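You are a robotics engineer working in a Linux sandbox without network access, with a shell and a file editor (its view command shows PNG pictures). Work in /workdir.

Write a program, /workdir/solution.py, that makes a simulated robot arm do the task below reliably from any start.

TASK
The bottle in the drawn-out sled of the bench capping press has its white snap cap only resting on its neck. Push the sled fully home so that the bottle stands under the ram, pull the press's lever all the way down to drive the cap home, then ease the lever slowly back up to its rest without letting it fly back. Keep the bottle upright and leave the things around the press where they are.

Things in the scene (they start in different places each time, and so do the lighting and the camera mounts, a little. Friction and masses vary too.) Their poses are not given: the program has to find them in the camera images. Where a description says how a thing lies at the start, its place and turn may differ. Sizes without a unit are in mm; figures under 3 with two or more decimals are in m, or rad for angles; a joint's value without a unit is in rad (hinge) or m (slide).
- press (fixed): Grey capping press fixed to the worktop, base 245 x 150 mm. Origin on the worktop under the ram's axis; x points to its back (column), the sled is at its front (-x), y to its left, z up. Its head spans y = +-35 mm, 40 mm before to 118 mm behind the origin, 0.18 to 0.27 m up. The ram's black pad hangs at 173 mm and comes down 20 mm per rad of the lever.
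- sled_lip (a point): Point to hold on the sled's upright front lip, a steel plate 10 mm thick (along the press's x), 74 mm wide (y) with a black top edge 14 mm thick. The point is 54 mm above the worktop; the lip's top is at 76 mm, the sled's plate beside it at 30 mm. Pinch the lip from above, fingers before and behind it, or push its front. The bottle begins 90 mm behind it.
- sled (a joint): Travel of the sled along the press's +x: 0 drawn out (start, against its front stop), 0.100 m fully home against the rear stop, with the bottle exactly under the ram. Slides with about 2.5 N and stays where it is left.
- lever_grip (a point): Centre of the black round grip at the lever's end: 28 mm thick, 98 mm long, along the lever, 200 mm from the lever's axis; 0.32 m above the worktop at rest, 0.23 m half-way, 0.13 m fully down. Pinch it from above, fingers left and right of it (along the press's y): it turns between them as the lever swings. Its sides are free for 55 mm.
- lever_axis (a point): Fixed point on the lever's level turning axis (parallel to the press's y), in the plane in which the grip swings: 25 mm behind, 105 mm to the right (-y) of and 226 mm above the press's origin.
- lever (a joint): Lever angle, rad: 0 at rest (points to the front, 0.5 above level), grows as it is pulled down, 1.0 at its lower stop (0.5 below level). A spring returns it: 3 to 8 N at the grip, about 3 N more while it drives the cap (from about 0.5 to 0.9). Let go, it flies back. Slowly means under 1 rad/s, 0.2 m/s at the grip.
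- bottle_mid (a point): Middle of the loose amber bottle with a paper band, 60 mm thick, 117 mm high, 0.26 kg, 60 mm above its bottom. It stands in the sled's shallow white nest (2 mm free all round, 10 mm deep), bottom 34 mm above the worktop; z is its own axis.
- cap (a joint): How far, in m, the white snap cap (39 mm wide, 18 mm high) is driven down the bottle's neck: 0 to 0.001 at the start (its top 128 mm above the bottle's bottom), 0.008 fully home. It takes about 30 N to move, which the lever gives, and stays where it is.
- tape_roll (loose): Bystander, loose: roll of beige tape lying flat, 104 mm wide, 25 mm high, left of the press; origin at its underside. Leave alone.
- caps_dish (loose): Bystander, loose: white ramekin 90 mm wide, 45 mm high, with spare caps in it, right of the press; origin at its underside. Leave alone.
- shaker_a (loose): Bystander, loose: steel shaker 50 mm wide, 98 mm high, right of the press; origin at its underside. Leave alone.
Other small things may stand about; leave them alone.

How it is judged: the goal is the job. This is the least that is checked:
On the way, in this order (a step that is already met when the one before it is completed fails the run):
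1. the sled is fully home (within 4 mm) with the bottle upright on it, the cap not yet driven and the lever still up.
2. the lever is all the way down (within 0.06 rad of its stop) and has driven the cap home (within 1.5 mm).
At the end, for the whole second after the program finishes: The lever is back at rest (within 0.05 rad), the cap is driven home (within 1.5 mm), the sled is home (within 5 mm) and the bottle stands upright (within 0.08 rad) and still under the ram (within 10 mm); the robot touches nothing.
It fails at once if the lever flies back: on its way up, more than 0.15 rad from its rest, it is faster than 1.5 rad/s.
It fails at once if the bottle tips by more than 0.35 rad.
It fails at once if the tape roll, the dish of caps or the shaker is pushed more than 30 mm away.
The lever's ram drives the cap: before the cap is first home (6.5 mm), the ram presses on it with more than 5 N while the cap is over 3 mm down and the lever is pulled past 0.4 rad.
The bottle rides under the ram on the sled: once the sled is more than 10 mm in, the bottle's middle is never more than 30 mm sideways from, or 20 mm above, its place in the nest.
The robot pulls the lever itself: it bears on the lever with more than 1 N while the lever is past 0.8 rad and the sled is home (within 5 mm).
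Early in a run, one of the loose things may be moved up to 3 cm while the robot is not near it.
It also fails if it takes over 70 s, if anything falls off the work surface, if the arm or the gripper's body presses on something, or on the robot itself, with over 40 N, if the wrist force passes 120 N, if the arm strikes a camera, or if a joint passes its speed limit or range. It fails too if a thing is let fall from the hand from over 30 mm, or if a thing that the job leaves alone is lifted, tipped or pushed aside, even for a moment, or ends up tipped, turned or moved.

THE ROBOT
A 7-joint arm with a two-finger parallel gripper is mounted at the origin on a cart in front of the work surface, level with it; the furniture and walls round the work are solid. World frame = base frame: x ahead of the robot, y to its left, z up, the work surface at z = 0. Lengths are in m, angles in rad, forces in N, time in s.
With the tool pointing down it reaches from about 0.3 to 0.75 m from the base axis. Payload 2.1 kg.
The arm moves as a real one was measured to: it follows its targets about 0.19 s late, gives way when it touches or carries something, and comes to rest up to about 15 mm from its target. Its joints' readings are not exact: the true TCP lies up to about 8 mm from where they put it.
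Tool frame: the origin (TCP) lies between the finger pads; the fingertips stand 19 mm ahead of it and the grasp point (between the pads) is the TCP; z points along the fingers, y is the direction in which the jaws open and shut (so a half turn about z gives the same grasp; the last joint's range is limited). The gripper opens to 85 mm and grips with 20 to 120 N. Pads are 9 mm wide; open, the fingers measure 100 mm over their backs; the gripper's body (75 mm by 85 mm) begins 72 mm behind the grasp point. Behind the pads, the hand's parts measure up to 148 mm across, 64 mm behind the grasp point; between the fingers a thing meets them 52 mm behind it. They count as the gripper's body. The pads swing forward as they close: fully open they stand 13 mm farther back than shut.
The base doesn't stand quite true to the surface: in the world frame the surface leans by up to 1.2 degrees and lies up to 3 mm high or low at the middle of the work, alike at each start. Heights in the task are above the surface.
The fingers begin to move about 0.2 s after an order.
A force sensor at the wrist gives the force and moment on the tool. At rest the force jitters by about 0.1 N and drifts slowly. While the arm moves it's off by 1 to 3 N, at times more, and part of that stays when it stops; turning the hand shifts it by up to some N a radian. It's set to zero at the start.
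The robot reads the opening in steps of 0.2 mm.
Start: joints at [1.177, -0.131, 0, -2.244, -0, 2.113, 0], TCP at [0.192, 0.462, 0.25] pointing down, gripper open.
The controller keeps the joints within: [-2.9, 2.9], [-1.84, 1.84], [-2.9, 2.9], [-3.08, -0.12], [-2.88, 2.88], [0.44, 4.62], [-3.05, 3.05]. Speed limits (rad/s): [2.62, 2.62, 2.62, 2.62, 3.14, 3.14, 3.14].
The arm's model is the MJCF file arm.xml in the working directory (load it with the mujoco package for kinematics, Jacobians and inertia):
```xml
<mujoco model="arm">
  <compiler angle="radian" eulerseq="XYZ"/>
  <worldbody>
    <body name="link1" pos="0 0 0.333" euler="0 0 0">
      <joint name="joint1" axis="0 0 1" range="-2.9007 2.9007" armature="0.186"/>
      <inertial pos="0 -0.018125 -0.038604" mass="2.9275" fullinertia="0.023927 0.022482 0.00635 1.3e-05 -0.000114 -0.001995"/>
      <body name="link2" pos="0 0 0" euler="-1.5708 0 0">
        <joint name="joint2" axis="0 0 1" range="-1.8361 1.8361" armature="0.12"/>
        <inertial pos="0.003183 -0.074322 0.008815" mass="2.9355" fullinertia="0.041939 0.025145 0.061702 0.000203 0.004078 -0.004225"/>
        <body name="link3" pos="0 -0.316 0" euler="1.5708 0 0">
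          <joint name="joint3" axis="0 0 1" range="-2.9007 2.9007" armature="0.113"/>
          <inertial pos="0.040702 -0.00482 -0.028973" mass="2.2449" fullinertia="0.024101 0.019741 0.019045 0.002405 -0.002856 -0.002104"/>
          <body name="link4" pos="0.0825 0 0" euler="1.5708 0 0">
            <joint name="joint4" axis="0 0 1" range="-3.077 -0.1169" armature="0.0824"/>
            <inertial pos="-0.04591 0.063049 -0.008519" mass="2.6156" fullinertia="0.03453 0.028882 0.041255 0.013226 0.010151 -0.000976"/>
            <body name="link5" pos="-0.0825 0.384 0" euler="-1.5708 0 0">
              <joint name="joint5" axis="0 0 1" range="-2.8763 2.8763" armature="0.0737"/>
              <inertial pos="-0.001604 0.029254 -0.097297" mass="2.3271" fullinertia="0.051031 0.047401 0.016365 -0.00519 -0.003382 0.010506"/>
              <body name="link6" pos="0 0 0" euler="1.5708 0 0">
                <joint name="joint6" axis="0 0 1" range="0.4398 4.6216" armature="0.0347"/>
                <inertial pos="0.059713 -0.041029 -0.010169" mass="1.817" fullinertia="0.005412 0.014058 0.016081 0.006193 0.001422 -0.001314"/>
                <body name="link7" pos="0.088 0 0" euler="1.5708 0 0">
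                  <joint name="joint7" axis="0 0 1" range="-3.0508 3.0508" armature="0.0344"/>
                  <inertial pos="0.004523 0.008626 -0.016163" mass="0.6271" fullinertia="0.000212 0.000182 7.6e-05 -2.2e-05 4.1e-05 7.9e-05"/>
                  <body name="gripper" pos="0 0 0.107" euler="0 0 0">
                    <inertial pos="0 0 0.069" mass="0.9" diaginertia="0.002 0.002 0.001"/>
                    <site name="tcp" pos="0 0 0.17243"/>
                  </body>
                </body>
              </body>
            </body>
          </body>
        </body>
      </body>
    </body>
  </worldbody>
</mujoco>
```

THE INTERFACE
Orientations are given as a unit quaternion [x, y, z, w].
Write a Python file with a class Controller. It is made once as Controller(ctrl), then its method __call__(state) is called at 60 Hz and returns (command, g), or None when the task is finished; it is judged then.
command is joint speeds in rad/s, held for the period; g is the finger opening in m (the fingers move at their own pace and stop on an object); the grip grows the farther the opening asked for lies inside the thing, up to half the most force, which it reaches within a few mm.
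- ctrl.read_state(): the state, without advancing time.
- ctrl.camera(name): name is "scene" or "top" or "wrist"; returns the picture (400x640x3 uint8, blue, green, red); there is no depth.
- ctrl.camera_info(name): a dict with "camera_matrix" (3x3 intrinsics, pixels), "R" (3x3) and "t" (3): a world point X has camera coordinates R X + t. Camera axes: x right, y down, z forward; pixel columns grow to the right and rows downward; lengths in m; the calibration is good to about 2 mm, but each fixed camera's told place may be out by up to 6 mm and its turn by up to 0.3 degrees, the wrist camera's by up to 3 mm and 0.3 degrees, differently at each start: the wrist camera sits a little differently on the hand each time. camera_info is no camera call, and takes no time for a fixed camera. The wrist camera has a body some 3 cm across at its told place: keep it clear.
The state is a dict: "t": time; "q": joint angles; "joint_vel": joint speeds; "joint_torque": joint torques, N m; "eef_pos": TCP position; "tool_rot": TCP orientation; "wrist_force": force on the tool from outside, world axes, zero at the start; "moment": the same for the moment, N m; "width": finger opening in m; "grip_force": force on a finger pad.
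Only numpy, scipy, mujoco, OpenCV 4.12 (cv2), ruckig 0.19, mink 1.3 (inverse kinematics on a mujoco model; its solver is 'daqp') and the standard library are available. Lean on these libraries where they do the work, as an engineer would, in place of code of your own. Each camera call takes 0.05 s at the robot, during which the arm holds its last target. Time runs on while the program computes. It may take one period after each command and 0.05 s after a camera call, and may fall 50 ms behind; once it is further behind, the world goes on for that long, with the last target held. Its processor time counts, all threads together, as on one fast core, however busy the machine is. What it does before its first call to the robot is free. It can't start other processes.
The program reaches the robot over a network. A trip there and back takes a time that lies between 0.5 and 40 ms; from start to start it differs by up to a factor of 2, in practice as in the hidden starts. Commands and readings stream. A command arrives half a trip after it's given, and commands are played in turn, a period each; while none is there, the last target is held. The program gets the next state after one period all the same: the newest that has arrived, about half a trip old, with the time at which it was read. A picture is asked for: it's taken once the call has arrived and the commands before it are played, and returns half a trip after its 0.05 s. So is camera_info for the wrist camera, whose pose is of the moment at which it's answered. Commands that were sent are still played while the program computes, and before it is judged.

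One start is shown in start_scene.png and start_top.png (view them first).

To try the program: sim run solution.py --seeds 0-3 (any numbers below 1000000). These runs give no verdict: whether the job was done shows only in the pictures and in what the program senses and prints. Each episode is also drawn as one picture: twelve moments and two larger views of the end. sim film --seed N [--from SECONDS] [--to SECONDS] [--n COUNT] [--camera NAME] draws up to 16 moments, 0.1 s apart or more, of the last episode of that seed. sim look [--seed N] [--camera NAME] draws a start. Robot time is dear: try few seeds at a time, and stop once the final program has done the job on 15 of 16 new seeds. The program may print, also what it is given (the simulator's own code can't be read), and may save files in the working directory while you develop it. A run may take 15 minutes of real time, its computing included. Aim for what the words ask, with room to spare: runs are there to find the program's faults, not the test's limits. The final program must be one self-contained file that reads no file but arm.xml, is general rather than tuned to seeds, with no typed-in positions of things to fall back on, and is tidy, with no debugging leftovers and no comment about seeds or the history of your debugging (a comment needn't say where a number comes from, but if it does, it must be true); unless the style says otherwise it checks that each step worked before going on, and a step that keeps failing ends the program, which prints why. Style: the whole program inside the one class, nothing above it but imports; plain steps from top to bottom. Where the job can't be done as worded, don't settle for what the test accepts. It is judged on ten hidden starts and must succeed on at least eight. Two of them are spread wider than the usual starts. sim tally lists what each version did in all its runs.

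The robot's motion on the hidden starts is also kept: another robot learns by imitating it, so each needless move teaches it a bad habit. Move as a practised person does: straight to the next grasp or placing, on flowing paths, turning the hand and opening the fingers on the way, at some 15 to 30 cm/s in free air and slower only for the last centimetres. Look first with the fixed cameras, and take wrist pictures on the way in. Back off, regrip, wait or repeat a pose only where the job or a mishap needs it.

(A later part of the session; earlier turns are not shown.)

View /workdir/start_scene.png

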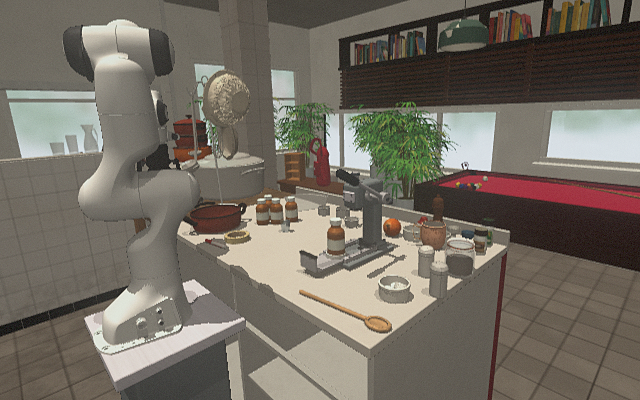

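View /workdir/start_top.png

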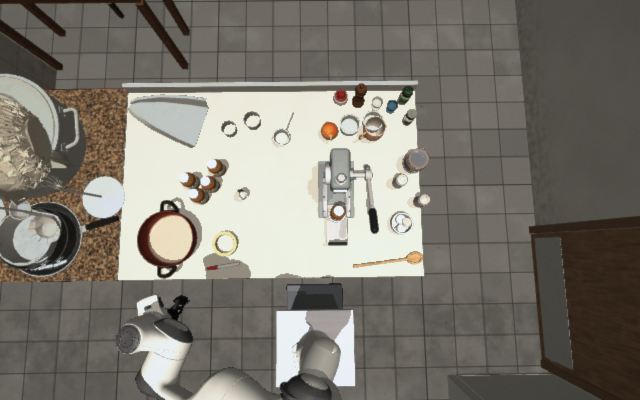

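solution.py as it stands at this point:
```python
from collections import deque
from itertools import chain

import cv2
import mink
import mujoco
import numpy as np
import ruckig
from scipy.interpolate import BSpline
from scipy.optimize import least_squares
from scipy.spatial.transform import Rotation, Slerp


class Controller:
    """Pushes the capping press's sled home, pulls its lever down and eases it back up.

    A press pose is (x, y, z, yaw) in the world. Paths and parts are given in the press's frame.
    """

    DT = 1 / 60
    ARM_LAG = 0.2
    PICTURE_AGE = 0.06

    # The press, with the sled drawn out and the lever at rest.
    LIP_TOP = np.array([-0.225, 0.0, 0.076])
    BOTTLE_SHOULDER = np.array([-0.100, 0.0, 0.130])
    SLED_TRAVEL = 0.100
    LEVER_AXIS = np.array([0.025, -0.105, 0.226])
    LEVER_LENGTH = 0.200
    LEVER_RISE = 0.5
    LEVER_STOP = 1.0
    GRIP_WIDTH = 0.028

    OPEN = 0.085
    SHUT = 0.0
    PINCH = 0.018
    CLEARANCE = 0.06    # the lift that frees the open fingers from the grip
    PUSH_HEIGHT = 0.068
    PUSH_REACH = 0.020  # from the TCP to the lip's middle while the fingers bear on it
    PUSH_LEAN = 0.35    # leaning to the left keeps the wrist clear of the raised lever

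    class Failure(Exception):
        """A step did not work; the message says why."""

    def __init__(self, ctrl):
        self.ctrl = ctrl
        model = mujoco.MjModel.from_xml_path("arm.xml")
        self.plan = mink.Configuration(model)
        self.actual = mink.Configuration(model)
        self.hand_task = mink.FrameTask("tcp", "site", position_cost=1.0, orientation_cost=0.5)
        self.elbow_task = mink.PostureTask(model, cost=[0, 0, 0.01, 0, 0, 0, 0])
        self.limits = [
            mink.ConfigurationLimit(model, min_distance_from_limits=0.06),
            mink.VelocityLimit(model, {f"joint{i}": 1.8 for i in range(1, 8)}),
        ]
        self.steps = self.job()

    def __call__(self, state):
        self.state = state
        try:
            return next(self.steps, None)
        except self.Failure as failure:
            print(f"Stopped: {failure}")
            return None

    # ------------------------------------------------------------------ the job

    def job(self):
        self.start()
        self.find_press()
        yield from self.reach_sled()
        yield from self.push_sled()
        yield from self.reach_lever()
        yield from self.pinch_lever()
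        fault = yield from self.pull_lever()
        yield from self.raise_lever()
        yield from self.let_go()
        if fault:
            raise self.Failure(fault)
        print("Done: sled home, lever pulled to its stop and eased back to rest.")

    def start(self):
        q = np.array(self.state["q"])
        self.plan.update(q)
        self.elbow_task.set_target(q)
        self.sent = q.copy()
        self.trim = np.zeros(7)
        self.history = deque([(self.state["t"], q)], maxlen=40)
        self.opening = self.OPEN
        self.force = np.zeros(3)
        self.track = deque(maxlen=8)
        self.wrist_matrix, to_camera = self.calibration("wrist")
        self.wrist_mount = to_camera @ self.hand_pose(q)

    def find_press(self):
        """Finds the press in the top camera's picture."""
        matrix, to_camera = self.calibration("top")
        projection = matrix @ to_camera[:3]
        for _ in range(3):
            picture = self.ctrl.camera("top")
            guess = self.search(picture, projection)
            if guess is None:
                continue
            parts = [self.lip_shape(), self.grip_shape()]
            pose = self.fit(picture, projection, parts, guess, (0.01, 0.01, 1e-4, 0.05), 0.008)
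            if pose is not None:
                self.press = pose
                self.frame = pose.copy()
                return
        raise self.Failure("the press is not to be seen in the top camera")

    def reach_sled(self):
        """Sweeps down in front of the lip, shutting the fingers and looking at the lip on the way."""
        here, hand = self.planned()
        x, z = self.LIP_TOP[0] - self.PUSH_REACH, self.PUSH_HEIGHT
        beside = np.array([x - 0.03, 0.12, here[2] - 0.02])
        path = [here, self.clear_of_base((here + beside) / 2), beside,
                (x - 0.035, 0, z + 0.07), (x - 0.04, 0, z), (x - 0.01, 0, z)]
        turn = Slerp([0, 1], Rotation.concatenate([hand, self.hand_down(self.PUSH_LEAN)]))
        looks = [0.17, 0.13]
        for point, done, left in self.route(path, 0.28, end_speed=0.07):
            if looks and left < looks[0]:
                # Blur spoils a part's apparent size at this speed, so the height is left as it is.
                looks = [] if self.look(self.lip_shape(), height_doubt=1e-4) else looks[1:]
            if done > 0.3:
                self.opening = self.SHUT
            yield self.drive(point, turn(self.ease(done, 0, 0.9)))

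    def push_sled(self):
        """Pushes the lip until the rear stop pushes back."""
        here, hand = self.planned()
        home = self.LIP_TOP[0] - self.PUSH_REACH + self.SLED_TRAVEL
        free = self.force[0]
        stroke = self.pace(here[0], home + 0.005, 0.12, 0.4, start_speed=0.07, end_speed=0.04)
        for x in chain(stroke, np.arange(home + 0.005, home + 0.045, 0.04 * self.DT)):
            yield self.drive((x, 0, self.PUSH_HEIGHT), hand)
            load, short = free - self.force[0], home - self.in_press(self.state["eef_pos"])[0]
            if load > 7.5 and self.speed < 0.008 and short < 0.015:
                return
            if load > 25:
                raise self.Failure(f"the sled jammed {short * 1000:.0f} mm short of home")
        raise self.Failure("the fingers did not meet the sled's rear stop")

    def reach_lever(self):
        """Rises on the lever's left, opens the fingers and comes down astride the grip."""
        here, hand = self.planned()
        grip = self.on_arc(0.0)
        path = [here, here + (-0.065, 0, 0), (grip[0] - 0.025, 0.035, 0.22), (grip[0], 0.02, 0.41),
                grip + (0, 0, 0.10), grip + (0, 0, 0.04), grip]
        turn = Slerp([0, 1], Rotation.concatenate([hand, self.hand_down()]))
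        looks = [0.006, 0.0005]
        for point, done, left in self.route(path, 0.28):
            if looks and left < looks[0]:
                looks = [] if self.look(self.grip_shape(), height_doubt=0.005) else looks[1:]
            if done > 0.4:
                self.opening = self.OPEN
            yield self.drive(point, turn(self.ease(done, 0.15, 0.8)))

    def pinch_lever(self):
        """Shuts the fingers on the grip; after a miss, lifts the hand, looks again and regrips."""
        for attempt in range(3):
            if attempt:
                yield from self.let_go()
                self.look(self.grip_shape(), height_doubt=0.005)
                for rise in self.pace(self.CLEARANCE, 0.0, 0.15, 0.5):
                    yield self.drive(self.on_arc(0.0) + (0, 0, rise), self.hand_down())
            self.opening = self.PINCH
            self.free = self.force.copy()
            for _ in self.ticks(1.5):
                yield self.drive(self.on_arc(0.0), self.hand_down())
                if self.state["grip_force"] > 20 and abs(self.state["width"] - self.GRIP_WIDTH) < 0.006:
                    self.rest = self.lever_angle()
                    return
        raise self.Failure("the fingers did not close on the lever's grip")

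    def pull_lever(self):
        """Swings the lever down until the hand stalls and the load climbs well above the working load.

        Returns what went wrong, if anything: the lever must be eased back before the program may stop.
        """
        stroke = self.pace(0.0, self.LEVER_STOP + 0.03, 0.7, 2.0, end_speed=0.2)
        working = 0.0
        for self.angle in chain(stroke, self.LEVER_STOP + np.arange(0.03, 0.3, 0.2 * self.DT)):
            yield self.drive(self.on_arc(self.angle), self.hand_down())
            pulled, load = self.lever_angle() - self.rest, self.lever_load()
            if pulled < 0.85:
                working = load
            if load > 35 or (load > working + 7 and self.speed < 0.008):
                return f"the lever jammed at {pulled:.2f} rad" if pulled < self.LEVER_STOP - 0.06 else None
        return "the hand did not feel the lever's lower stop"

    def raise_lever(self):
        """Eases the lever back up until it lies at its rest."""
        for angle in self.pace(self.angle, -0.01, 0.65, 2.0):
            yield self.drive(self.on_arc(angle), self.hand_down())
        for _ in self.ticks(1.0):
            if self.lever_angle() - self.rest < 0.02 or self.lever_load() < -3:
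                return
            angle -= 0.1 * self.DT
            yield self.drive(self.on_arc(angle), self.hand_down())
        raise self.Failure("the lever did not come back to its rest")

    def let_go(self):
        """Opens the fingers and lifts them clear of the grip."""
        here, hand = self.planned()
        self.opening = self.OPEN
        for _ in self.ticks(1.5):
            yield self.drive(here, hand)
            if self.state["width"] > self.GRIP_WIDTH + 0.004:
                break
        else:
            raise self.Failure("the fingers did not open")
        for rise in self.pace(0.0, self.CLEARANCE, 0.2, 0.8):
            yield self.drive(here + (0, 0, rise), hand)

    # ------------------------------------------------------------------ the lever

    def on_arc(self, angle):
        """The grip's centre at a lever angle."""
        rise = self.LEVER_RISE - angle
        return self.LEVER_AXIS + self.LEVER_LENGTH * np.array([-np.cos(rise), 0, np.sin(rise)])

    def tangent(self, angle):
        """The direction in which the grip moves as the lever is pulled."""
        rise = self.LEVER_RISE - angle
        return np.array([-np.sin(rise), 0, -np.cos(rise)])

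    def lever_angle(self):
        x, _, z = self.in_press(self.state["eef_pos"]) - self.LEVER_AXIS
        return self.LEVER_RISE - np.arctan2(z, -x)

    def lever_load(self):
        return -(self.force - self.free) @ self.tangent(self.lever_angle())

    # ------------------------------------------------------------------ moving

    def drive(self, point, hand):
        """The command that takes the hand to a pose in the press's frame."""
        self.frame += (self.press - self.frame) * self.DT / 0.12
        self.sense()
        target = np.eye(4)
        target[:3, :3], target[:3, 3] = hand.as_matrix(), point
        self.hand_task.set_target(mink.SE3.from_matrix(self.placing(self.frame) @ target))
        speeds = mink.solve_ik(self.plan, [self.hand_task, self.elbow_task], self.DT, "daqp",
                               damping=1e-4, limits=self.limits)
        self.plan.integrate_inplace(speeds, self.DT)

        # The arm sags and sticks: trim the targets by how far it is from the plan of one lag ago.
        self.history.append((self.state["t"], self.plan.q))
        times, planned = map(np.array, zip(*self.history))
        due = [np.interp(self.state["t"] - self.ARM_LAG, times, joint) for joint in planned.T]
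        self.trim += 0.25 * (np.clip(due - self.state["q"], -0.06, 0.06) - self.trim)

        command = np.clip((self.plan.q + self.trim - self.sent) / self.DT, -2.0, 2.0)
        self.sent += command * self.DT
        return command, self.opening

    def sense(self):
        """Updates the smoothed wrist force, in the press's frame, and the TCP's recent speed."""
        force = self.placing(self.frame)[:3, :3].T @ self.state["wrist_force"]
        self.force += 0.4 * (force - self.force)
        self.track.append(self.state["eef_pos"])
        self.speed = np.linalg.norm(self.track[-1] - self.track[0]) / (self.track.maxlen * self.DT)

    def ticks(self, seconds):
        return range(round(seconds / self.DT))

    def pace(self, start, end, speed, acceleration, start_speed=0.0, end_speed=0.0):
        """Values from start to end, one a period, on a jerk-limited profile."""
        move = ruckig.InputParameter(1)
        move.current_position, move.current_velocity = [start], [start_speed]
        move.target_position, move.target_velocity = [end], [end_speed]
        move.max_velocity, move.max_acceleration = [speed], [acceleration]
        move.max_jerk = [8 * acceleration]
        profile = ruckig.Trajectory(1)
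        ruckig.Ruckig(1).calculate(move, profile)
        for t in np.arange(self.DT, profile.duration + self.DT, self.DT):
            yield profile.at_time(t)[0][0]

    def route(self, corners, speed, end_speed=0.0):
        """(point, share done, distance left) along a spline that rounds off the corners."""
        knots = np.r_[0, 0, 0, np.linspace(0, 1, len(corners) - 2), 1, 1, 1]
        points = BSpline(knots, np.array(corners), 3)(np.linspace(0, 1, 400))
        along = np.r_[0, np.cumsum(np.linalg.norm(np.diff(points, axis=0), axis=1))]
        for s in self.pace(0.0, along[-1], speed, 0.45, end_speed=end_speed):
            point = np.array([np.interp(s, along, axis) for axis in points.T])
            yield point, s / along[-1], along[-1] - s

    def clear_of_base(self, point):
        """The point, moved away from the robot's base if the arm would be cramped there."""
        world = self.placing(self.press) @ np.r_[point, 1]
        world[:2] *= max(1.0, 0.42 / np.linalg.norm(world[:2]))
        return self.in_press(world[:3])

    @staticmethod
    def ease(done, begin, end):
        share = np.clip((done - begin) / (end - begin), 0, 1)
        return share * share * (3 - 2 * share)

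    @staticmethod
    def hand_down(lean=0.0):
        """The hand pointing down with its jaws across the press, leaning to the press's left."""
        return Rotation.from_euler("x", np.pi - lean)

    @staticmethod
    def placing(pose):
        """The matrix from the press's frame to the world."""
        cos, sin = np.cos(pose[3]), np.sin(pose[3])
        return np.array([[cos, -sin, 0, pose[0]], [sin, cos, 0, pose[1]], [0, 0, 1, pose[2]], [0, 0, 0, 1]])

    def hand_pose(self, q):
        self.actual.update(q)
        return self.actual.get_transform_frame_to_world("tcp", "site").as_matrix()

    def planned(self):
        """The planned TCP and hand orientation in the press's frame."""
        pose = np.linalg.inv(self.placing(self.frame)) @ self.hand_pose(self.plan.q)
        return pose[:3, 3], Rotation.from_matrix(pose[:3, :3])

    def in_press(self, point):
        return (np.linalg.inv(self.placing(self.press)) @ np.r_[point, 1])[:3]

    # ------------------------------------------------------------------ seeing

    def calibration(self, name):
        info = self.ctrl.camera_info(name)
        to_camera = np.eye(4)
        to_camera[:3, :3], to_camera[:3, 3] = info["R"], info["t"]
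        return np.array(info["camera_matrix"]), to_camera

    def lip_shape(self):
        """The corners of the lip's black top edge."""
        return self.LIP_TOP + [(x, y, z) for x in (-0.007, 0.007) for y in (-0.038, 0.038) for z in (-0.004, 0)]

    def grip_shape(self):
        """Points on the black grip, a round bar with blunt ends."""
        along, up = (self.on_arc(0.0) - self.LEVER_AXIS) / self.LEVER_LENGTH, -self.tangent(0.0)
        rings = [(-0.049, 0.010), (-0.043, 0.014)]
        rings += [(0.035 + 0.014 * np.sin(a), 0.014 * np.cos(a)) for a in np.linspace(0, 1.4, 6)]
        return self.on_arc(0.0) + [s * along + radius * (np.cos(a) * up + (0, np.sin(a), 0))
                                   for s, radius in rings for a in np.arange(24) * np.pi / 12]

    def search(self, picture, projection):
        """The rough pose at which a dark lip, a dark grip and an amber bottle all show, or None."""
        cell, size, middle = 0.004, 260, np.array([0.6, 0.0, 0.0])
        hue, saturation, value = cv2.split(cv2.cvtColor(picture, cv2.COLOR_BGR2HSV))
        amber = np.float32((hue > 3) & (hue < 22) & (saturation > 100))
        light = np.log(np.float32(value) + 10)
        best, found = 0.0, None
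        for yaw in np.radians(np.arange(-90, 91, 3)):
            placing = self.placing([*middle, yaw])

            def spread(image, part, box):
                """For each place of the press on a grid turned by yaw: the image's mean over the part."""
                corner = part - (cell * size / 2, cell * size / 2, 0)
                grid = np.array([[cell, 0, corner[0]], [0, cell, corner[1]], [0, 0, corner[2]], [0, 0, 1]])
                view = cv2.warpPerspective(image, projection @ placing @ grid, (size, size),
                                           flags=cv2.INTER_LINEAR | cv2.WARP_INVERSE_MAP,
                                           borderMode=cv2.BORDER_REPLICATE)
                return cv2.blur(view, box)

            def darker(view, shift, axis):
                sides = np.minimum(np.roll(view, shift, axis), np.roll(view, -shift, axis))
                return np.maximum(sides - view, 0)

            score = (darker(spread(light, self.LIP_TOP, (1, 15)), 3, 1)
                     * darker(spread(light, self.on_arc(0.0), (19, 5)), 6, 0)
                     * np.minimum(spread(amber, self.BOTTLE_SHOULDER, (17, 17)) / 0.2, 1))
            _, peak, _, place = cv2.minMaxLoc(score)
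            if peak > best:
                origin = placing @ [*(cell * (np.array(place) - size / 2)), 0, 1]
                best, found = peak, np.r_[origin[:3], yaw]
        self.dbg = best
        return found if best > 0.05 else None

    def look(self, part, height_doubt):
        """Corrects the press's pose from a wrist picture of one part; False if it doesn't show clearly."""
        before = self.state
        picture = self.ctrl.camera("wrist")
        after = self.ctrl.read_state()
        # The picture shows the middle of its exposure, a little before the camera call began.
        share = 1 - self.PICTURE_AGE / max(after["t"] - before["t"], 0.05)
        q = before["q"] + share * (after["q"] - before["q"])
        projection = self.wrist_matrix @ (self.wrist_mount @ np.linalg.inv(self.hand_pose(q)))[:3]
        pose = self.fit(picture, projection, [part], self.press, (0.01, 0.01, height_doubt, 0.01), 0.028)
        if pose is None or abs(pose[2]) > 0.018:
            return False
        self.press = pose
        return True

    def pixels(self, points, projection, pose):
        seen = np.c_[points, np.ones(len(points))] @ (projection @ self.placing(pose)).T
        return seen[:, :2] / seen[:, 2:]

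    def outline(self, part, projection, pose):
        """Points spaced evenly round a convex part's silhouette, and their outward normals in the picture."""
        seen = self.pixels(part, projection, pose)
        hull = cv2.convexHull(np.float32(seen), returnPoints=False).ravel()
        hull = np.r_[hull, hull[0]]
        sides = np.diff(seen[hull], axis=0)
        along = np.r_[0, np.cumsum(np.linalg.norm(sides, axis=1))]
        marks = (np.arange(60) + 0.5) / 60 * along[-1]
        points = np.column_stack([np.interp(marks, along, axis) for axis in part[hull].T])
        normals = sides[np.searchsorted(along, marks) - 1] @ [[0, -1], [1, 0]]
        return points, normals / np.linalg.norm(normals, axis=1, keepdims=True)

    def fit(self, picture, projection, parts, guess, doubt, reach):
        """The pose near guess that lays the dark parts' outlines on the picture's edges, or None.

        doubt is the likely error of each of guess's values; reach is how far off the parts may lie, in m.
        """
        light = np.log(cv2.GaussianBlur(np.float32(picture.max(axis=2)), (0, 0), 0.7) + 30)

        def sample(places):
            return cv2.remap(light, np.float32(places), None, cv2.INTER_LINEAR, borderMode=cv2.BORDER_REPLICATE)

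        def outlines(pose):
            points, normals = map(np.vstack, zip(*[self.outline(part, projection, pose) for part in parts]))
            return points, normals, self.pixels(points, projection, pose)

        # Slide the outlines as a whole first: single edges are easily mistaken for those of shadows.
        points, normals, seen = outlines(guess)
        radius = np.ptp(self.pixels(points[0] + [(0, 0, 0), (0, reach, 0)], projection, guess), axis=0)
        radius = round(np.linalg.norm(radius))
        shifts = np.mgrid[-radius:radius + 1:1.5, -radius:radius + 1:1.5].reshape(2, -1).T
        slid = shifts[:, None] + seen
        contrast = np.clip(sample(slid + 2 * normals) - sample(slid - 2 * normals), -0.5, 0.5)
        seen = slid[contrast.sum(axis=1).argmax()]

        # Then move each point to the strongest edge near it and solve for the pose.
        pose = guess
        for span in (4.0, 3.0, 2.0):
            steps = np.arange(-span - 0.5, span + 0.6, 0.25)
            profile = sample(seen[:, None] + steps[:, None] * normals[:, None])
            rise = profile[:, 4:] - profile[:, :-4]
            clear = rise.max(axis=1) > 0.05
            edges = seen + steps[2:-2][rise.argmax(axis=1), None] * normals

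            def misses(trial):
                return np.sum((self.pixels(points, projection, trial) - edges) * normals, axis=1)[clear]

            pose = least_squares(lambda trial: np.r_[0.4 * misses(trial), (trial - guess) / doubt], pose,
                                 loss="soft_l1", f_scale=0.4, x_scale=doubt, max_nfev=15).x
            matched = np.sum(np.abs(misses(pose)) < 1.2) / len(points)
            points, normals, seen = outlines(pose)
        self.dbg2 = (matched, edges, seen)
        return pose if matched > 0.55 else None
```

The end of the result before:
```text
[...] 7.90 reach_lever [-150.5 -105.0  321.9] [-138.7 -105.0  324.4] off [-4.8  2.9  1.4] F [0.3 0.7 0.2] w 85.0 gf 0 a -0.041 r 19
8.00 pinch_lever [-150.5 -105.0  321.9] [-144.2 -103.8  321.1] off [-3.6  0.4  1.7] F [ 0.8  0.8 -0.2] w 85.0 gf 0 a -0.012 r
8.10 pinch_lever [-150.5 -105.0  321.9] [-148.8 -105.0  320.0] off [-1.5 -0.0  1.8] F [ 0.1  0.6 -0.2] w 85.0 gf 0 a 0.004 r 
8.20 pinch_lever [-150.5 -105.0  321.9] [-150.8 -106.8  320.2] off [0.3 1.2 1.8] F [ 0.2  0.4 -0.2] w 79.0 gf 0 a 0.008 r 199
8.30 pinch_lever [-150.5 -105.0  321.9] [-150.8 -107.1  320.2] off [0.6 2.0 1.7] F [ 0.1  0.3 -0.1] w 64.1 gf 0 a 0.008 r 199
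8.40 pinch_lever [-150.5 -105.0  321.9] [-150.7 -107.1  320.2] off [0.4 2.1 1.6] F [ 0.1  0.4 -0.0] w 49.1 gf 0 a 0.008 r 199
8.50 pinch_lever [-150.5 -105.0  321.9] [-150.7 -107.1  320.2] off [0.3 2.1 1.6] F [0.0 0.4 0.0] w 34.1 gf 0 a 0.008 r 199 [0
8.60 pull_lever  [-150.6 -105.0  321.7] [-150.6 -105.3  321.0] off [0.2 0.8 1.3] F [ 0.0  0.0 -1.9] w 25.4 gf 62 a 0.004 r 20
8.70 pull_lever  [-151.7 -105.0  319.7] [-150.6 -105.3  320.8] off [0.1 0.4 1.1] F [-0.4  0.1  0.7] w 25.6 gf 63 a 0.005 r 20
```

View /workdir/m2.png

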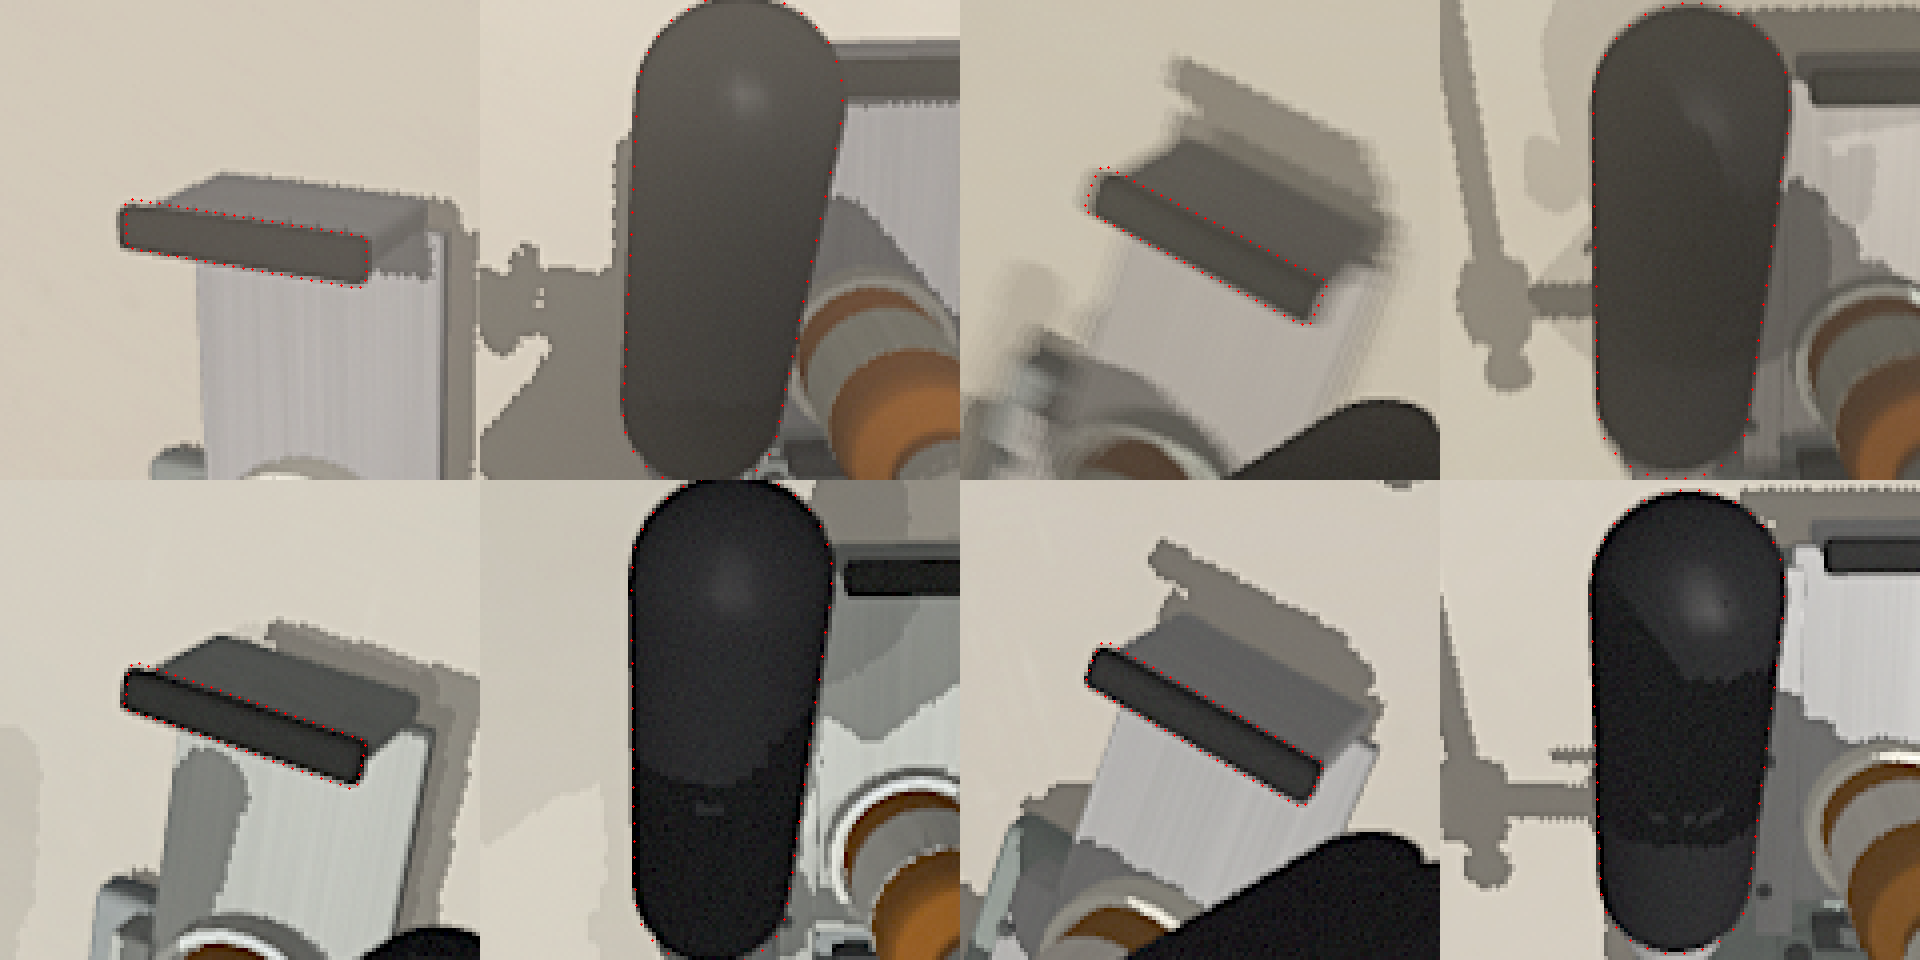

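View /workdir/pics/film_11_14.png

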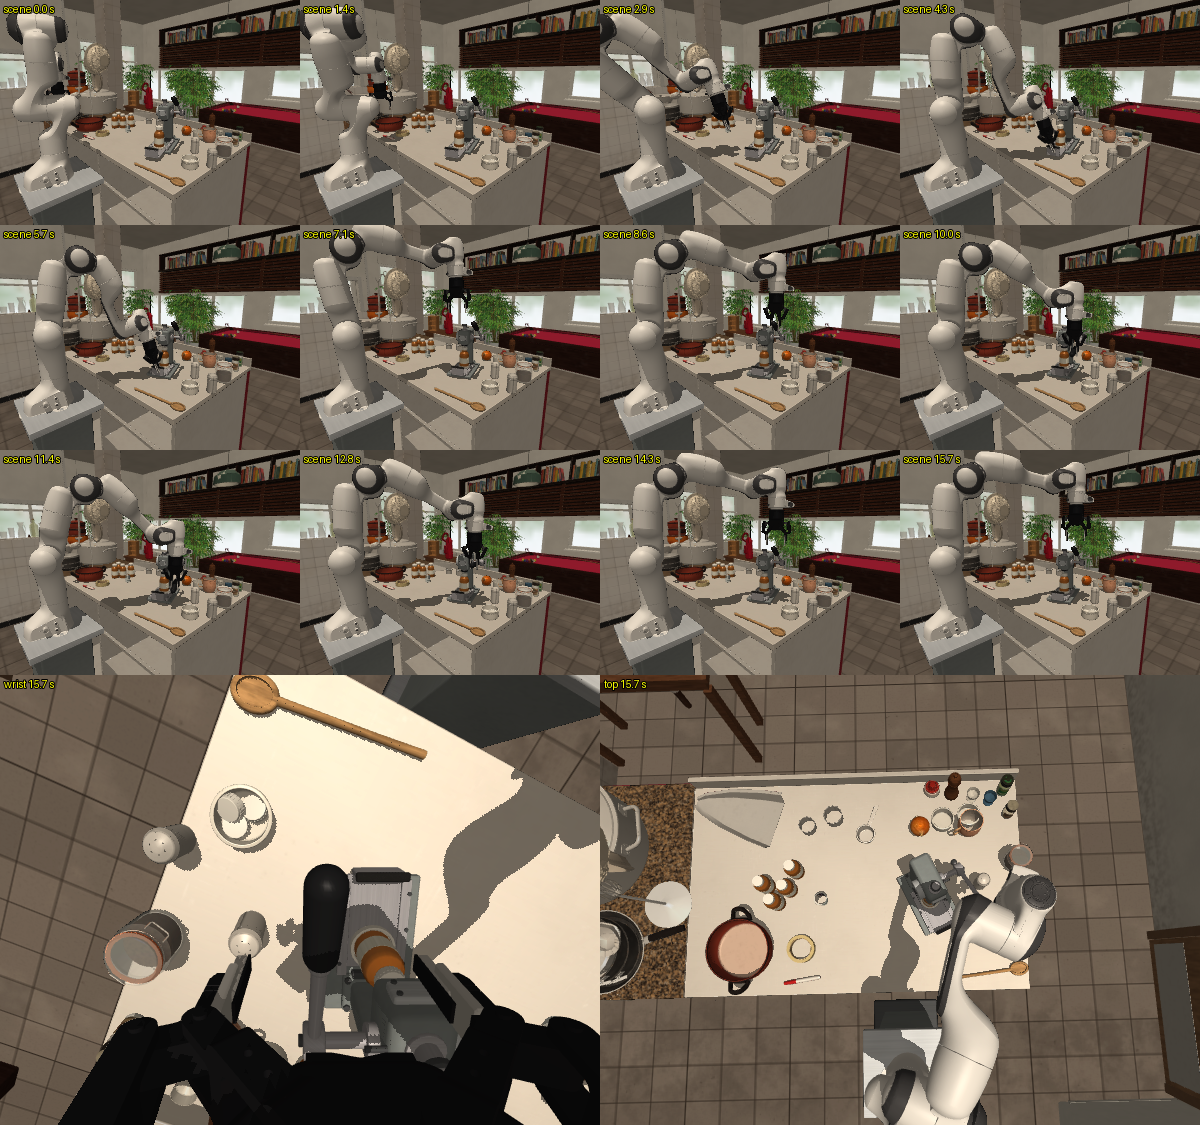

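```bash
cd /workdir; cat > t8.py <<'E'
import pickle,cv2,numpy as np
from solution import Controller
c=Controller(None);i=pickle.load(open('d/p3.pkl','rb'))['top'][1];P=np.array(i['camera_matrix'])@np.c_[i['R'],i['t']];o=[]
for k in range(1,31):
    if k in(5,6): continue
    im=cv2.imread(f'pics/look_{k}.png');g=c.search(im,P);b=c.dbg
    u=np.int32(c.pixels(c.BOTTLE_SHOULDER[None],P,g)[0]);roi=im[u[1]-22:u[1]+22,u[0]-22:u[0]+22];roi[:]=roi.max(2,keepdims=True)
    c.search(im,P);o.append((round(b,2),round(c.dbg,3)))
print(o)
E
python t8.py
python - <<'E'
s=open('solution.py').read()
def rep(a,b):
    global s
    assert a in s,a
    s=s.replace(a,b)
rep("        self.dbg = best\n","")
rep("        self.dbg2 = (matched, edges, seen)\n","")
rep("-0.01, 0.65, 2.0)","-0.01, 0.55, 2.0)")
rep("home + 0.045","home + 0.06")
rep('''            if load > 7.5 and self.speed < 0.008 and short < 0.015:
''','''            if load > 7.5 and self.speed < 0.008 and short < 0.015:
                print(f"The sled is against its rear stop, {-short * 1000:+.0f} mm from where it was expected.")
''')
rep('''                return f"the lever jammed at {pulled:.2f} rad" if pulled < self.LEVER_STOP - 0.06 else None
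''','''                if pulled < self.LEVER_STOP - 0.06:
                    return f"the lever jammed at {pulled:.2f} rad"
                print(f"The lever is against its lower stop, after {pulled:.2f} rad.")
                return None
''')
rep('print("Done: sled home, lever pulled to its stop and eased back to rest.")','print("The lever is back at rest and the hand is clear.")')
rep('''        self.state = state
''','''        self.state = state
''')
rep('''        radius = np.ptp(self.pixels(points[0] + [(0, 0, 0), (0, reach, 0)], projection, guess), axis=0)
        radius = round(np.linalg.norm(radius))
''','''        near, far = self.pixels(points[0] + [(0, 0, 0), (0, reach, 0)], projection, guess)
        radius = round(np.linalg.norm(far - near))
''')
rep("    PICTURE_AGE = 0.06\n","    PICTURE_AGE = 0.06  # from the middle of a picture's exposure to the first state after it\n")
rep("        # The picture shows the middle of its exposure, a little before the camera call began.\n","")
rep('''    def start(self):
''','''    def start(self):
        """Starts the plan from the arm's pose and notes where the wrist camera sits on the hand."""
''')
open('solution.py','w').write(s)
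E
cat solution.py
```

```text
[(2.05, 0.168), (2.16, 0.188), (1.91, 0.336), (1.28, 0.165), (1.99, 0.234), (2.24, 0.156), (0.26, 0.08), (2.5, 0.221), (2.12, 0.218), (1.55, 0.242), (0.63, 0.093), (1.35, 0.205), (1.89, 0.219), (0.55, 0.128), (1.3, 0.138), (0.26, 0.041), (1.52, 0.247), (0.49, 0.107), (1.59, 0.184), (0.62, 0.154), (1.63, 0.071), (0.22, 0.063), (2.02, 0.171), (1.42, 0.201), (0.37, 0.263), (0.25, 0.078), (0.58, 0.135), (1.79, 0.245)]
from collections import deque
from itertools import chain

import cv2
import mink
import mujoco
import numpy as np
import ruckig
from scipy.interpolate import BSpline
from scipy.optimize import least_squares
from scipy.spatial.transform import Rotation, Slerp


class Controller:
    """Pushes the capping press's sled home, pulls its lever down and eases it back up.

    A press pose is (x, y, z, yaw) in the world. Paths and parts are given in the press's frame.
    """

    DT = 1 / 60
    ARM_LAG = 0.2
    PICTURE_AGE = 0.06  # from the middle of a picture's exposure to the first state after it

    # The press, with the sled drawn out and the lever at rest.
    LIP_TOP = np.array([-0.225, 0.0, 0.076])
    BOTTLE_SHOULDER = np.array([-0.100, 0.0, 0.130])
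    SLED_TRAVEL = 0.100
    LEVER_AXIS = np.array([0.025, -0.105, 0.226])
    LEVER_LENGTH = 0.200
    LEVER_RISE = 0.5
    LEVER_STOP = 1.0
    GRIP_WIDTH = 0.028

    OPEN = 0.085
    SHUT = 0.0
    PINCH = 0.018
    CLEARANCE = 0.06    # the lift that frees the open fingers from the grip
    PUSH_HEIGHT = 0.068
    PUSH_REACH = 0.020  # from the TCP to the lip's middle while the fingers bear on it
    PUSH_LEAN = 0.35    # leaning to the left keeps the wrist clear of the raised lever

    class Failure(Exception):
        """A step did not work; the message says why."""

    def __init__(self, ctrl):
        self.ctrl = ctrl
        model = mujoco.MjModel.from_xml_path("arm.xml")
        self.plan = mink.Configuration(model)
        self.actual = mink.Configuration(model)
        self.hand_task = mink.FrameTask("tcp", "site", position_cost=1.0, orientation_cost=0.5)
        self.elbow_task = mink.PostureTask(model, cost=[0, 0, 0.01, 0, 0, 0, 0])
        self.limits = [
            mink.ConfigurationLimit(model, min_distance_from_limits=0.06),
            mink.VelocityLimit(model, {f"joint{i}": 1.8 for i in range(1, 8)}),
        ]
        self.steps = self.job()

    def __call__(self, state):
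        self.state = state
        try:
            return next(self.steps, None)
        except self.Failure as failure:
            print(f"Stopped: {failure}")
            return None

    # ------------------------------------------------------------------ the job

    def job(self):
        self.start()
        self.find_press()
        yield from self.reach_sled()
        yield from self.push_sled()
        yield from self.reach_lever()
        yield from self.pinch_lever()
        fault = yield from self.pull_lever()
        yield from self.raise_lever()
        yield from self.let_go()
        if fault:
            raise self.Failure(fault)
        print("The lever is back at rest and the hand is clear.")

    def start(self):
        """Starts the plan from the arm's pose and notes where the wrist camera sits on the hand."""
        q = np.array(self.state["q"])
        self.plan.update(q)
        self.elbow_task.set_target(q)
        self.sent = q.copy()
        self.trim = np.zeros(7)
        self.history = deque([(self.state["t"], q)], maxlen=40)
        self.opening = self.OPEN
        self.force = np.zeros(3)
        self.track = deque(maxlen=8)
        self.wrist_matrix, to_camera = self.calibration("wrist")
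        self.wrist_mount = to_camera @ self.hand_pose(q)

    def find_press(self):
        """Finds the press in the top camera's picture."""
        matrix, to_camera = self.calibration("top")
        projection = matrix @ to_camera[:3]
        for _ in range(3):
            picture = self.ctrl.camera("top")
            guess = self.search(picture, projection)
            if guess is None:
                continue
            parts = [self.lip_shape(), self.grip_shape()]
            pose = self.fit(picture, projection, parts, guess, (0.01, 0.01, 1e-4, 0.05), 0.008)
            if pose is not None:
                self.press = pose
                self.frame = pose.copy()
                return
        raise self.Failure("the press is not to be seen in the top camera")

    def reach_sled(self):
        """Sweeps down in front of the lip, shutting the fingers and looking at the lip on the way."""
        here, hand = self.planned()
        x, z = self.LIP_TOP[0] - self.PUSH_REACH, self.PUSH_HEIGHT
        beside = np.array([x - 0.03, 0.12, here[2] - 0.02])
        path = [here, self.clear_of_base((here + beside) / 2), beside,
                (x - 0.035, 0, z + 0.07), (x - 0.04, 0, z), (x - 0.01, 0, z)]
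        turn = Slerp([0, 1], Rotation.concatenate([hand, self.hand_down(self.PUSH_LEAN)]))
        looks = [0.17, 0.13]
        for point, done, left in self.route(path, 0.28, end_speed=0.07):
            if looks and left < looks[0]:
                # Blur spoils a part's apparent size at this speed, so the height is left as it is.
                looks = [] if self.look(self.lip_shape(), height_doubt=1e-4) else looks[1:]
            if done > 0.3:
                self.opening = self.SHUT
            yield self.drive(point, turn(self.ease(done, 0, 0.9)))

    def push_sled(self):
        """Pushes the lip until the rear stop pushes back."""
        here, hand = self.planned()
        home = self.LIP_TOP[0] - self.PUSH_REACH + self.SLED_TRAVEL
        free = self.force[0]
        stroke = self.pace(here[0], home + 0.005, 0.12, 0.4, start_speed=0.07, end_speed=0.04)
        for x in chain(stroke, np.arange(home + 0.005, home + 0.06, 0.04 * self.DT)):
            yield self.drive((x, 0, self.PUSH_HEIGHT), hand)
            load, short = free - self.force[0], home - self.in_press(self.state["eef_pos"])[0]
            if load > 7.5 and self.speed < 0.008 and short < 0.015:
                print(f"The sled is against its rear stop, {-short * 1000:+.0f} mm from where it was expected.")
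                return
            if load > 25:
                raise self.Failure(f"the sled jammed {short * 1000:.0f} mm short of home")
        raise self.Failure("the fingers did not meet the sled's rear stop")

    def reach_lever(self):
        """Rises on the lever's left, opens the fingers and comes down astride the grip."""
        here, hand = self.planned()
        grip = self.on_arc(0.0)
        path = [here, here + (-0.065, 0, 0), (grip[0] - 0.025, 0.035, 0.22), (grip[0], 0.02, 0.41),
                grip + (0, 0, 0.10), grip + (0, 0, 0.04), grip]
        turn = Slerp([0, 1], Rotation.concatenate([hand, self.hand_down()]))
        looks = [0.006, 0.0005]
        for point, done, left in self.route(path, 0.28):
            if looks and left < looks[0]:
                looks = [] if self.look(self.grip_shape(), height_doubt=0.005) else looks[1:]
            if done > 0.4:
                self.opening = self.OPEN
            yield self.drive(point, turn(self.ease(done, 0.15, 0.8)))

    def pinch_lever(self):
        """Shuts the fingers on the grip; after a miss, lifts the hand, looks again and regrips."""
        for attempt in range(3):
            if attempt:
                yield from self.let_go()
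                self.look(self.grip_shape(), height_doubt=0.005)
                for rise in self.pace(self.CLEARANCE, 0.0, 0.15, 0.5):
                    yield self.drive(self.on_arc(0.0) + (0, 0, rise), self.hand_down())
            self.opening = self.PINCH
            self.free = self.force.copy()
            for _ in self.ticks(1.5):
                yield self.drive(self.on_arc(0.0), self.hand_down())
                if self.state["grip_force"] > 20 and abs(self.state["width"] - self.GRIP_WIDTH) < 0.006:
                    self.rest = self.lever_angle()
                    return
        raise self.Failure("the fingers did not close on the lever's grip")

    def pull_lever(self):
        """Swings the lever down until the hand stalls and the load climbs well above the working load.

        Returns what went wrong, if anything: the lever must be eased back before the program may stop.
        """
        stroke = self.pace(0.0, self.LEVER_STOP + 0.03, 0.7, 2.0, end_speed=0.2)
        working = 0.0
        for self.angle in chain(stroke, self.LEVER_STOP + np.arange(0.03, 0.3, 0.2 * self.DT)):
            yield self.drive(self.on_arc(self.angle), self.hand_down())
            pulled, load = self.lever_angle() - self.rest, self.lever_load()
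            if pulled < 0.85:
                working = load
            if load > 35 or (load > working + 7 and self.speed < 0.008):
                if pulled < self.LEVER_STOP - 0.06:
                    return f"the lever jammed at {pulled:.2f} rad"
                print(f"The lever is against its lower stop, after {pulled:.2f} rad.")
                return None
        return "the hand did not feel the lever's lower stop"

    def raise_lever(self):
        """Eases the lever back up until it lies at its rest."""
        for angle in self.pace(self.angle, -0.01, 0.55, 2.0):
            yield self.drive(self.on_arc(angle), self.hand_down())
        for _ in self.ticks(1.0):
            if self.lever_angle() - self.rest < 0.02 or self.lever_load() < -3:
                return
            angle -= 0.1 * self.DT
            yield self.drive(self.on_arc(angle), self.hand_down())
        raise self.Failure("the lever did not come back to its rest")

    def let_go(self):
        """Opens the fingers and lifts them clear of the grip."""
        here, hand = self.planned()
        self.opening = self.OPEN
        for _ in self.ticks(1.5):
            yield self.drive(here, hand)
            if self.state["width"] > self.GRIP_WIDTH + 0.004:
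                break
        else:
            raise self.Failure("the fingers did not open")
        for rise in self.pace(0.0, self.CLEARANCE, 0.2, 0.8):
            yield self.drive(here + (0, 0, rise), hand)

    # ------------------------------------------------------------------ the lever

    def on_arc(self, angle):
        """The grip's centre at a lever angle."""
        rise = self.LEVER_RISE - angle
        return self.LEVER_AXIS + self.LEVER_LENGTH * np.array([-np.cos(rise), 0, np.sin(rise)])

    def tangent(self, angle):
        """The direction in which the grip moves as the lever is pulled."""
        rise = self.LEVER_RISE - angle
        return np.array([-np.sin(rise), 0, -np.cos(rise)])

    def lever_angle(self):
        x, _, z = self.in_press(self.state["eef_pos"]) - self.LEVER_AXIS
        return self.LEVER_RISE - np.arctan2(z, -x)

    def lever_load(self):
        return -(self.force - self.free) @ self.tangent(self.lever_angle())

    # ------------------------------------------------------------------ moving

    def drive(self, point, hand):
        """The command that takes the hand to a pose in the press's frame."""
        self.frame += (self.press - self.frame) * self.DT / 0.12
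        self.sense()
        target = np.eye(4)
        target[:3, :3], target[:3, 3] = hand.as_matrix(), point
        self.hand_task.set_target(mink.SE3.from_matrix(self.placing(self.frame) @ target))
        speeds = mink.solve_ik(self.plan, [self.hand_task, self.elbow_task], self.DT, "daqp",
                               damping=1e-4, limits=self.limits)
        self.plan.integrate_inplace(speeds, self.DT)

        # The arm sags and sticks: trim the targets by how far it is from the plan of one lag ago.
        self.history.append((self.state["t"], self.plan.q))
        times, planned = map(np.array, zip(*self.history))
        due = [np.interp(self.state["t"] - self.ARM_LAG, times, joint) for joint in planned.T]
        self.trim += 0.25 * (np.clip(due - self.state["q"], -0.06, 0.06) - self.trim)

        command = np.clip((self.plan.q + self.trim - self.sent) / self.DT, -2.0, 2.0)
        self.sent += command * self.DT
        return command, self.opening

    def sense(self):
        """Updates the smoothed wrist force, in the press's frame, and the TCP's recent speed."""
        force = self.placing(self.frame)[:3, :3].T @ self.state["wrist_force"]
        self.force += 0.4 * (force - self.force)
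        self.track.append(self.state["eef_pos"])
        self.speed = np.linalg.norm(self.track[-1] - self.track[0]) / (self.track.maxlen * self.DT)

    def ticks(self, seconds):
        return range(round(seconds / self.DT))

    def pace(self, start, end, speed, acceleration, start_speed=0.0, end_speed=0.0):
        """Values from start to end, one a period, on a jerk-limited profile."""
        move = ruckig.InputParameter(1)
        move.current_position, move.current_velocity = [start], [start_speed]
        move.target_position, move.target_velocity = [end], [end_speed]
        move.max_velocity, move.max_acceleration = [speed], [acceleration]
        move.max_jerk = [8 * acceleration]
        profile = ruckig.Trajectory(1)
        ruckig.Ruckig(1).calculate(move, profile)
        for t in np.arange(self.DT, profile.duration + self.DT, self.DT):
            yield profile.at_time(t)[0][0]

    def route(self, corners, speed, end_speed=0.0):
        """(point, share done, distance left) along a spline that rounds off the corners."""
        knots = np.r_[0, 0, 0, np.linspace(0, 1, len(corners) - 2), 1, 1, 1]
        points = BSpline(knots, np.array(corners), 3)(np.linspace(0, 1, 400))
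        along = np.r_[0, np.cumsum(np.linalg.norm(np.diff(points, axis=0), axis=1))]
        for s in self.pace(0.0, along[-1], speed, 0.45, end_speed=end_speed):
            point = np.array([np.interp(s, along, axis) for axis in points.T])
            yield point, s / along[-1], along[-1] - s

    def clear_of_base(self, point):
        """The point, moved away from the robot's base if the arm would be cramped there."""
        world = self.placing(self.press) @ np.r_[point, 1]
        world[:2] *= max(1.0, 0.42 / np.linalg.norm(world[:2]))
        return self.in_press(world[:3])

    @staticmethod
    def ease(done, begin, end):
        share = np.clip((done - begin) / (end - begin), 0, 1)
        return share * share * (3 - 2 * share)

    @staticmethod
    def hand_down(lean=0.0):
        """The hand pointing down with its jaws across the press, leaning to the press's left."""
        return Rotation.from_euler("x", np.pi - lean)

    @staticmethod
    def placing(pose):
        """The matrix from the press's frame to the world."""
        cos, sin = np.cos(pose[3]), np.sin(pose[3])
        return np.array([[cos, -sin, 0, pose[0]], [sin, cos, 0, pose[1]], [0, 0, 1, pose[2]], [0, 0, 0, 1]])

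    def hand_pose(self, q):
        self.actual.update(q)
        return self.actual.get_transform_frame_to_world("tcp", "site").as_matrix()

    def planned(self):
        """The planned TCP and hand orientation in the press's frame."""
        pose = np.linalg.inv(self.placing(self.frame)) @ self.hand_pose(self.plan.q)
        return pose[:3, 3], Rotation.from_matrix(pose[:3, :3])

    def in_press(self, point):
        return (np.linalg.inv(self.placing(self.press)) @ np.r_[point, 1])[:3]

    # ------------------------------------------------------------------ seeing

    def calibration(self, name):
        info = self.ctrl.camera_info(name)
        to_camera = np.eye(4)
        to_camera[:3, :3], to_camera[:3, 3] = info["R"], info["t"]
        return np.array(info["camera_matrix"]), to_camera

    def lip_shape(self):
        """The corners of the lip's black top edge."""
        return self.LIP_TOP + [(x, y, z) for x in (-0.007, 0.007) for y in (-0.038, 0.038) for z in (-0.004, 0)]

    def grip_shape(self):
        """Points on the black grip, a round bar with blunt ends."""
        along, up = (self.on_arc(0.0) - self.LEVER_AXIS) / self.LEVER_LENGTH, -self.tangent(0.0)
        rings = [(-0.049, 0.010), (-0.043, 0.014)]
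        rings += [(0.035 + 0.014 * np.sin(a), 0.014 * np.cos(a)) for a in np.linspace(0, 1.4, 6)]
        return self.on_arc(0.0) + [s * along + radius * (np.cos(a) * up + (0, np.sin(a), 0))
                                   for s, radius in rings for a in np.arange(24) * np.pi / 12]

    def search(self, picture, projection):
        """The rough pose at which a dark lip, a dark grip and an amber bottle all show, or None."""
        cell, size, middle = 0.004, 260, np.array([0.6, 0.0, 0.0])
        hue, saturation, value = cv2.split(cv2.cvtColor(picture, cv2.COLOR_BGR2HSV))
        amber = np.float32((hue > 3) & (hue < 22) & (saturation > 100))
        light = np.log(np.float32(value) + 10)
        best, found = 0.0, None
        for yaw in np.radians(np.arange(-90, 91, 3)):
            placing = self.placing([*middle, yaw])

            def spread(image, part, box):
                """For each place of the press on a grid turned by yaw: the image's mean over the part."""
                corner = part - (cell * size / 2, cell * size / 2, 0)
                grid = np.array([[cell, 0, corner[0]], [0, cell, corner[1]], [0, 0, corner[2]], [0, 0, 1]])
                view = cv2.warpPerspective(image, projection @ placing @ grid, (size, size),
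                                           flags=cv2.INTER_LINEAR | cv2.WARP_INVERSE_MAP,
                                           borderMode=cv2.BORDER_REPLICATE)
                return cv2.blur(view, box)

            def darker(view, shift, axis):
                sides = np.minimum(np.roll(view, shift, axis), np.roll(view, -shift, axis))
                return np.maximum(sides - view, 0)

            score = (darker(spread(light, self.LIP_TOP, (1, 15)), 3, 1)
                     * darker(spread(light, self.on_arc(0.0), (19, 5)), 6, 0)
                     * np.minimum(spread(amber, self.BOTTLE_SHOULDER, (17, 17)) / 0.2, 1))
            _, peak, _, place = cv2.minMaxLoc(score)
            if peak > best:
                origin = placing @ [*(cell * (np.array(place) - size / 2)), 0, 1]
                best, found = peak, np.r_[origin[:3], yaw]
        return found if best > 0.05 else None

    def look(self, part, height_doubt):
        """Corrects the press's pose from a wrist picture of one part; False if it doesn't show clearly."""
        before = self.state
        picture = self.ctrl.camera("wrist")
        after = self.ctrl.read_state()
        share = 1 - self.PICTURE_AGE / max(after["t"] - before["t"], 0.05)
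        q = before["q"] + share * (after["q"] - before["q"])
        projection = self.wrist_matrix @ (self.wrist_mount @ np.linalg.inv(self.hand_pose(q)))[:3]
        pose = self.fit(picture, projection, [part], self.press, (0.01, 0.01, height_doubt, 0.01), 0.028)
        if pose is None or abs(pose[2]) > 0.018:
            return False
        self.press = pose
        return True

    def pixels(self, points, projection, pose):
        seen = np.c_[points, np.ones(len(points))] @ (projection @ self.placing(pose)).T
        return seen[:, :2] / seen[:, 2:]

    def outline(self, part, projection, pose):
        """Points spaced evenly round a convex part's silhouette, and their outward normals in the picture."""
        seen = self.pixels(part, projection, pose)
        hull = cv2.convexHull(np.float32(seen), returnPoints=False).ravel()
        hull = np.r_[hull, hull[0]]
        sides = np.diff(seen[hull], axis=0)
        along = np.r_[0, np.cumsum(np.linalg.norm(sides, axis=1))]
        marks = (np.arange(60) + 0.5) / 60 * along[-1]
        points = np.column_stack([np.interp(marks, along, axis) for axis in part[hull].T])
        normals = sides[np.searchsorted(along, marks) - 1] @ [[0, -1], [1, 0]]
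        return points, normals / np.linalg.norm(normals, axis=1, keepdims=True)

    def fit(self, picture, projection, parts, guess, doubt, reach):
        """The pose near guess that lays the dark parts' outlines on the picture's edges, or None.

        doubt is the likely error of each of guess's values; reach is how far off the parts may lie, in m.
        """
        light = np.log(cv2.GaussianBlur(np.float32(picture.max(axis=2)), (0, 0), 0.7) + 30)

        def sample(places):
            return cv2.remap(light, np.float32(places), None, cv2.INTER_LINEAR, borderMode=cv2.BORDER_REPLICATE)

        def outlines(pose):
            points, normals = map(np.vstack, zip(*[self.outline(part, projection, pose) for part in parts]))
            return points, normals, self.pixels(points, projection, pose)

        # Slide the outlines as a whole first: single edges are easily mistaken for those of shadows.
        points, normals, seen = outlines(guess)
        near, far = self.pixels(points[0] + [(0, 0, 0), (0, reach, 0)], projection, guess)
        radius = round(np.linalg.norm(far - near))
        shifts = np.mgrid[-radius:radius + 1:1.5, -radius:radius + 1:1.5].reshape(2, -1).T
        slid = shifts[:, None] + seen
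        contrast = np.clip(sample(slid + 2 * normals) - sample(slid - 2 * normals), -0.5, 0.5)
        seen = slid[contrast.sum(axis=1).argmax()]

        # Then move each point to the strongest edge near it and solve for the pose.
        pose = guess
        for span in (4.0, 3.0, 2.0):
            steps = np.arange(-span - 0.5, span + 0.6, 0.25)
            profile = sample(seen[:, None] + steps[:, None] * normals[:, None])
            rise = profile[:, 4:] - profile[:, :-4]
            clear = rise.max(axis=1) > 0.05
            edges = seen + steps[2:-2][rise.argmax(axis=1), None] * normals

            def misses(trial):
                return np.sum((self.pixels(points, projection, trial) - edges) * normals, axis=1)[clear]

            pose = least_squares(lambda trial: np.r_[0.4 * misses(trial), (trial - guess) / doubt], pose,
                                 loss="soft_l1", f_scale=0.4, x_scale=doubt, max_nfev=15).x
            matched = np.sum(np.abs(misses(pose)) < 1.2) / len(points)
            points, normals, seen = outlines(pose)
        return pose if matched > 0.55 else None
```

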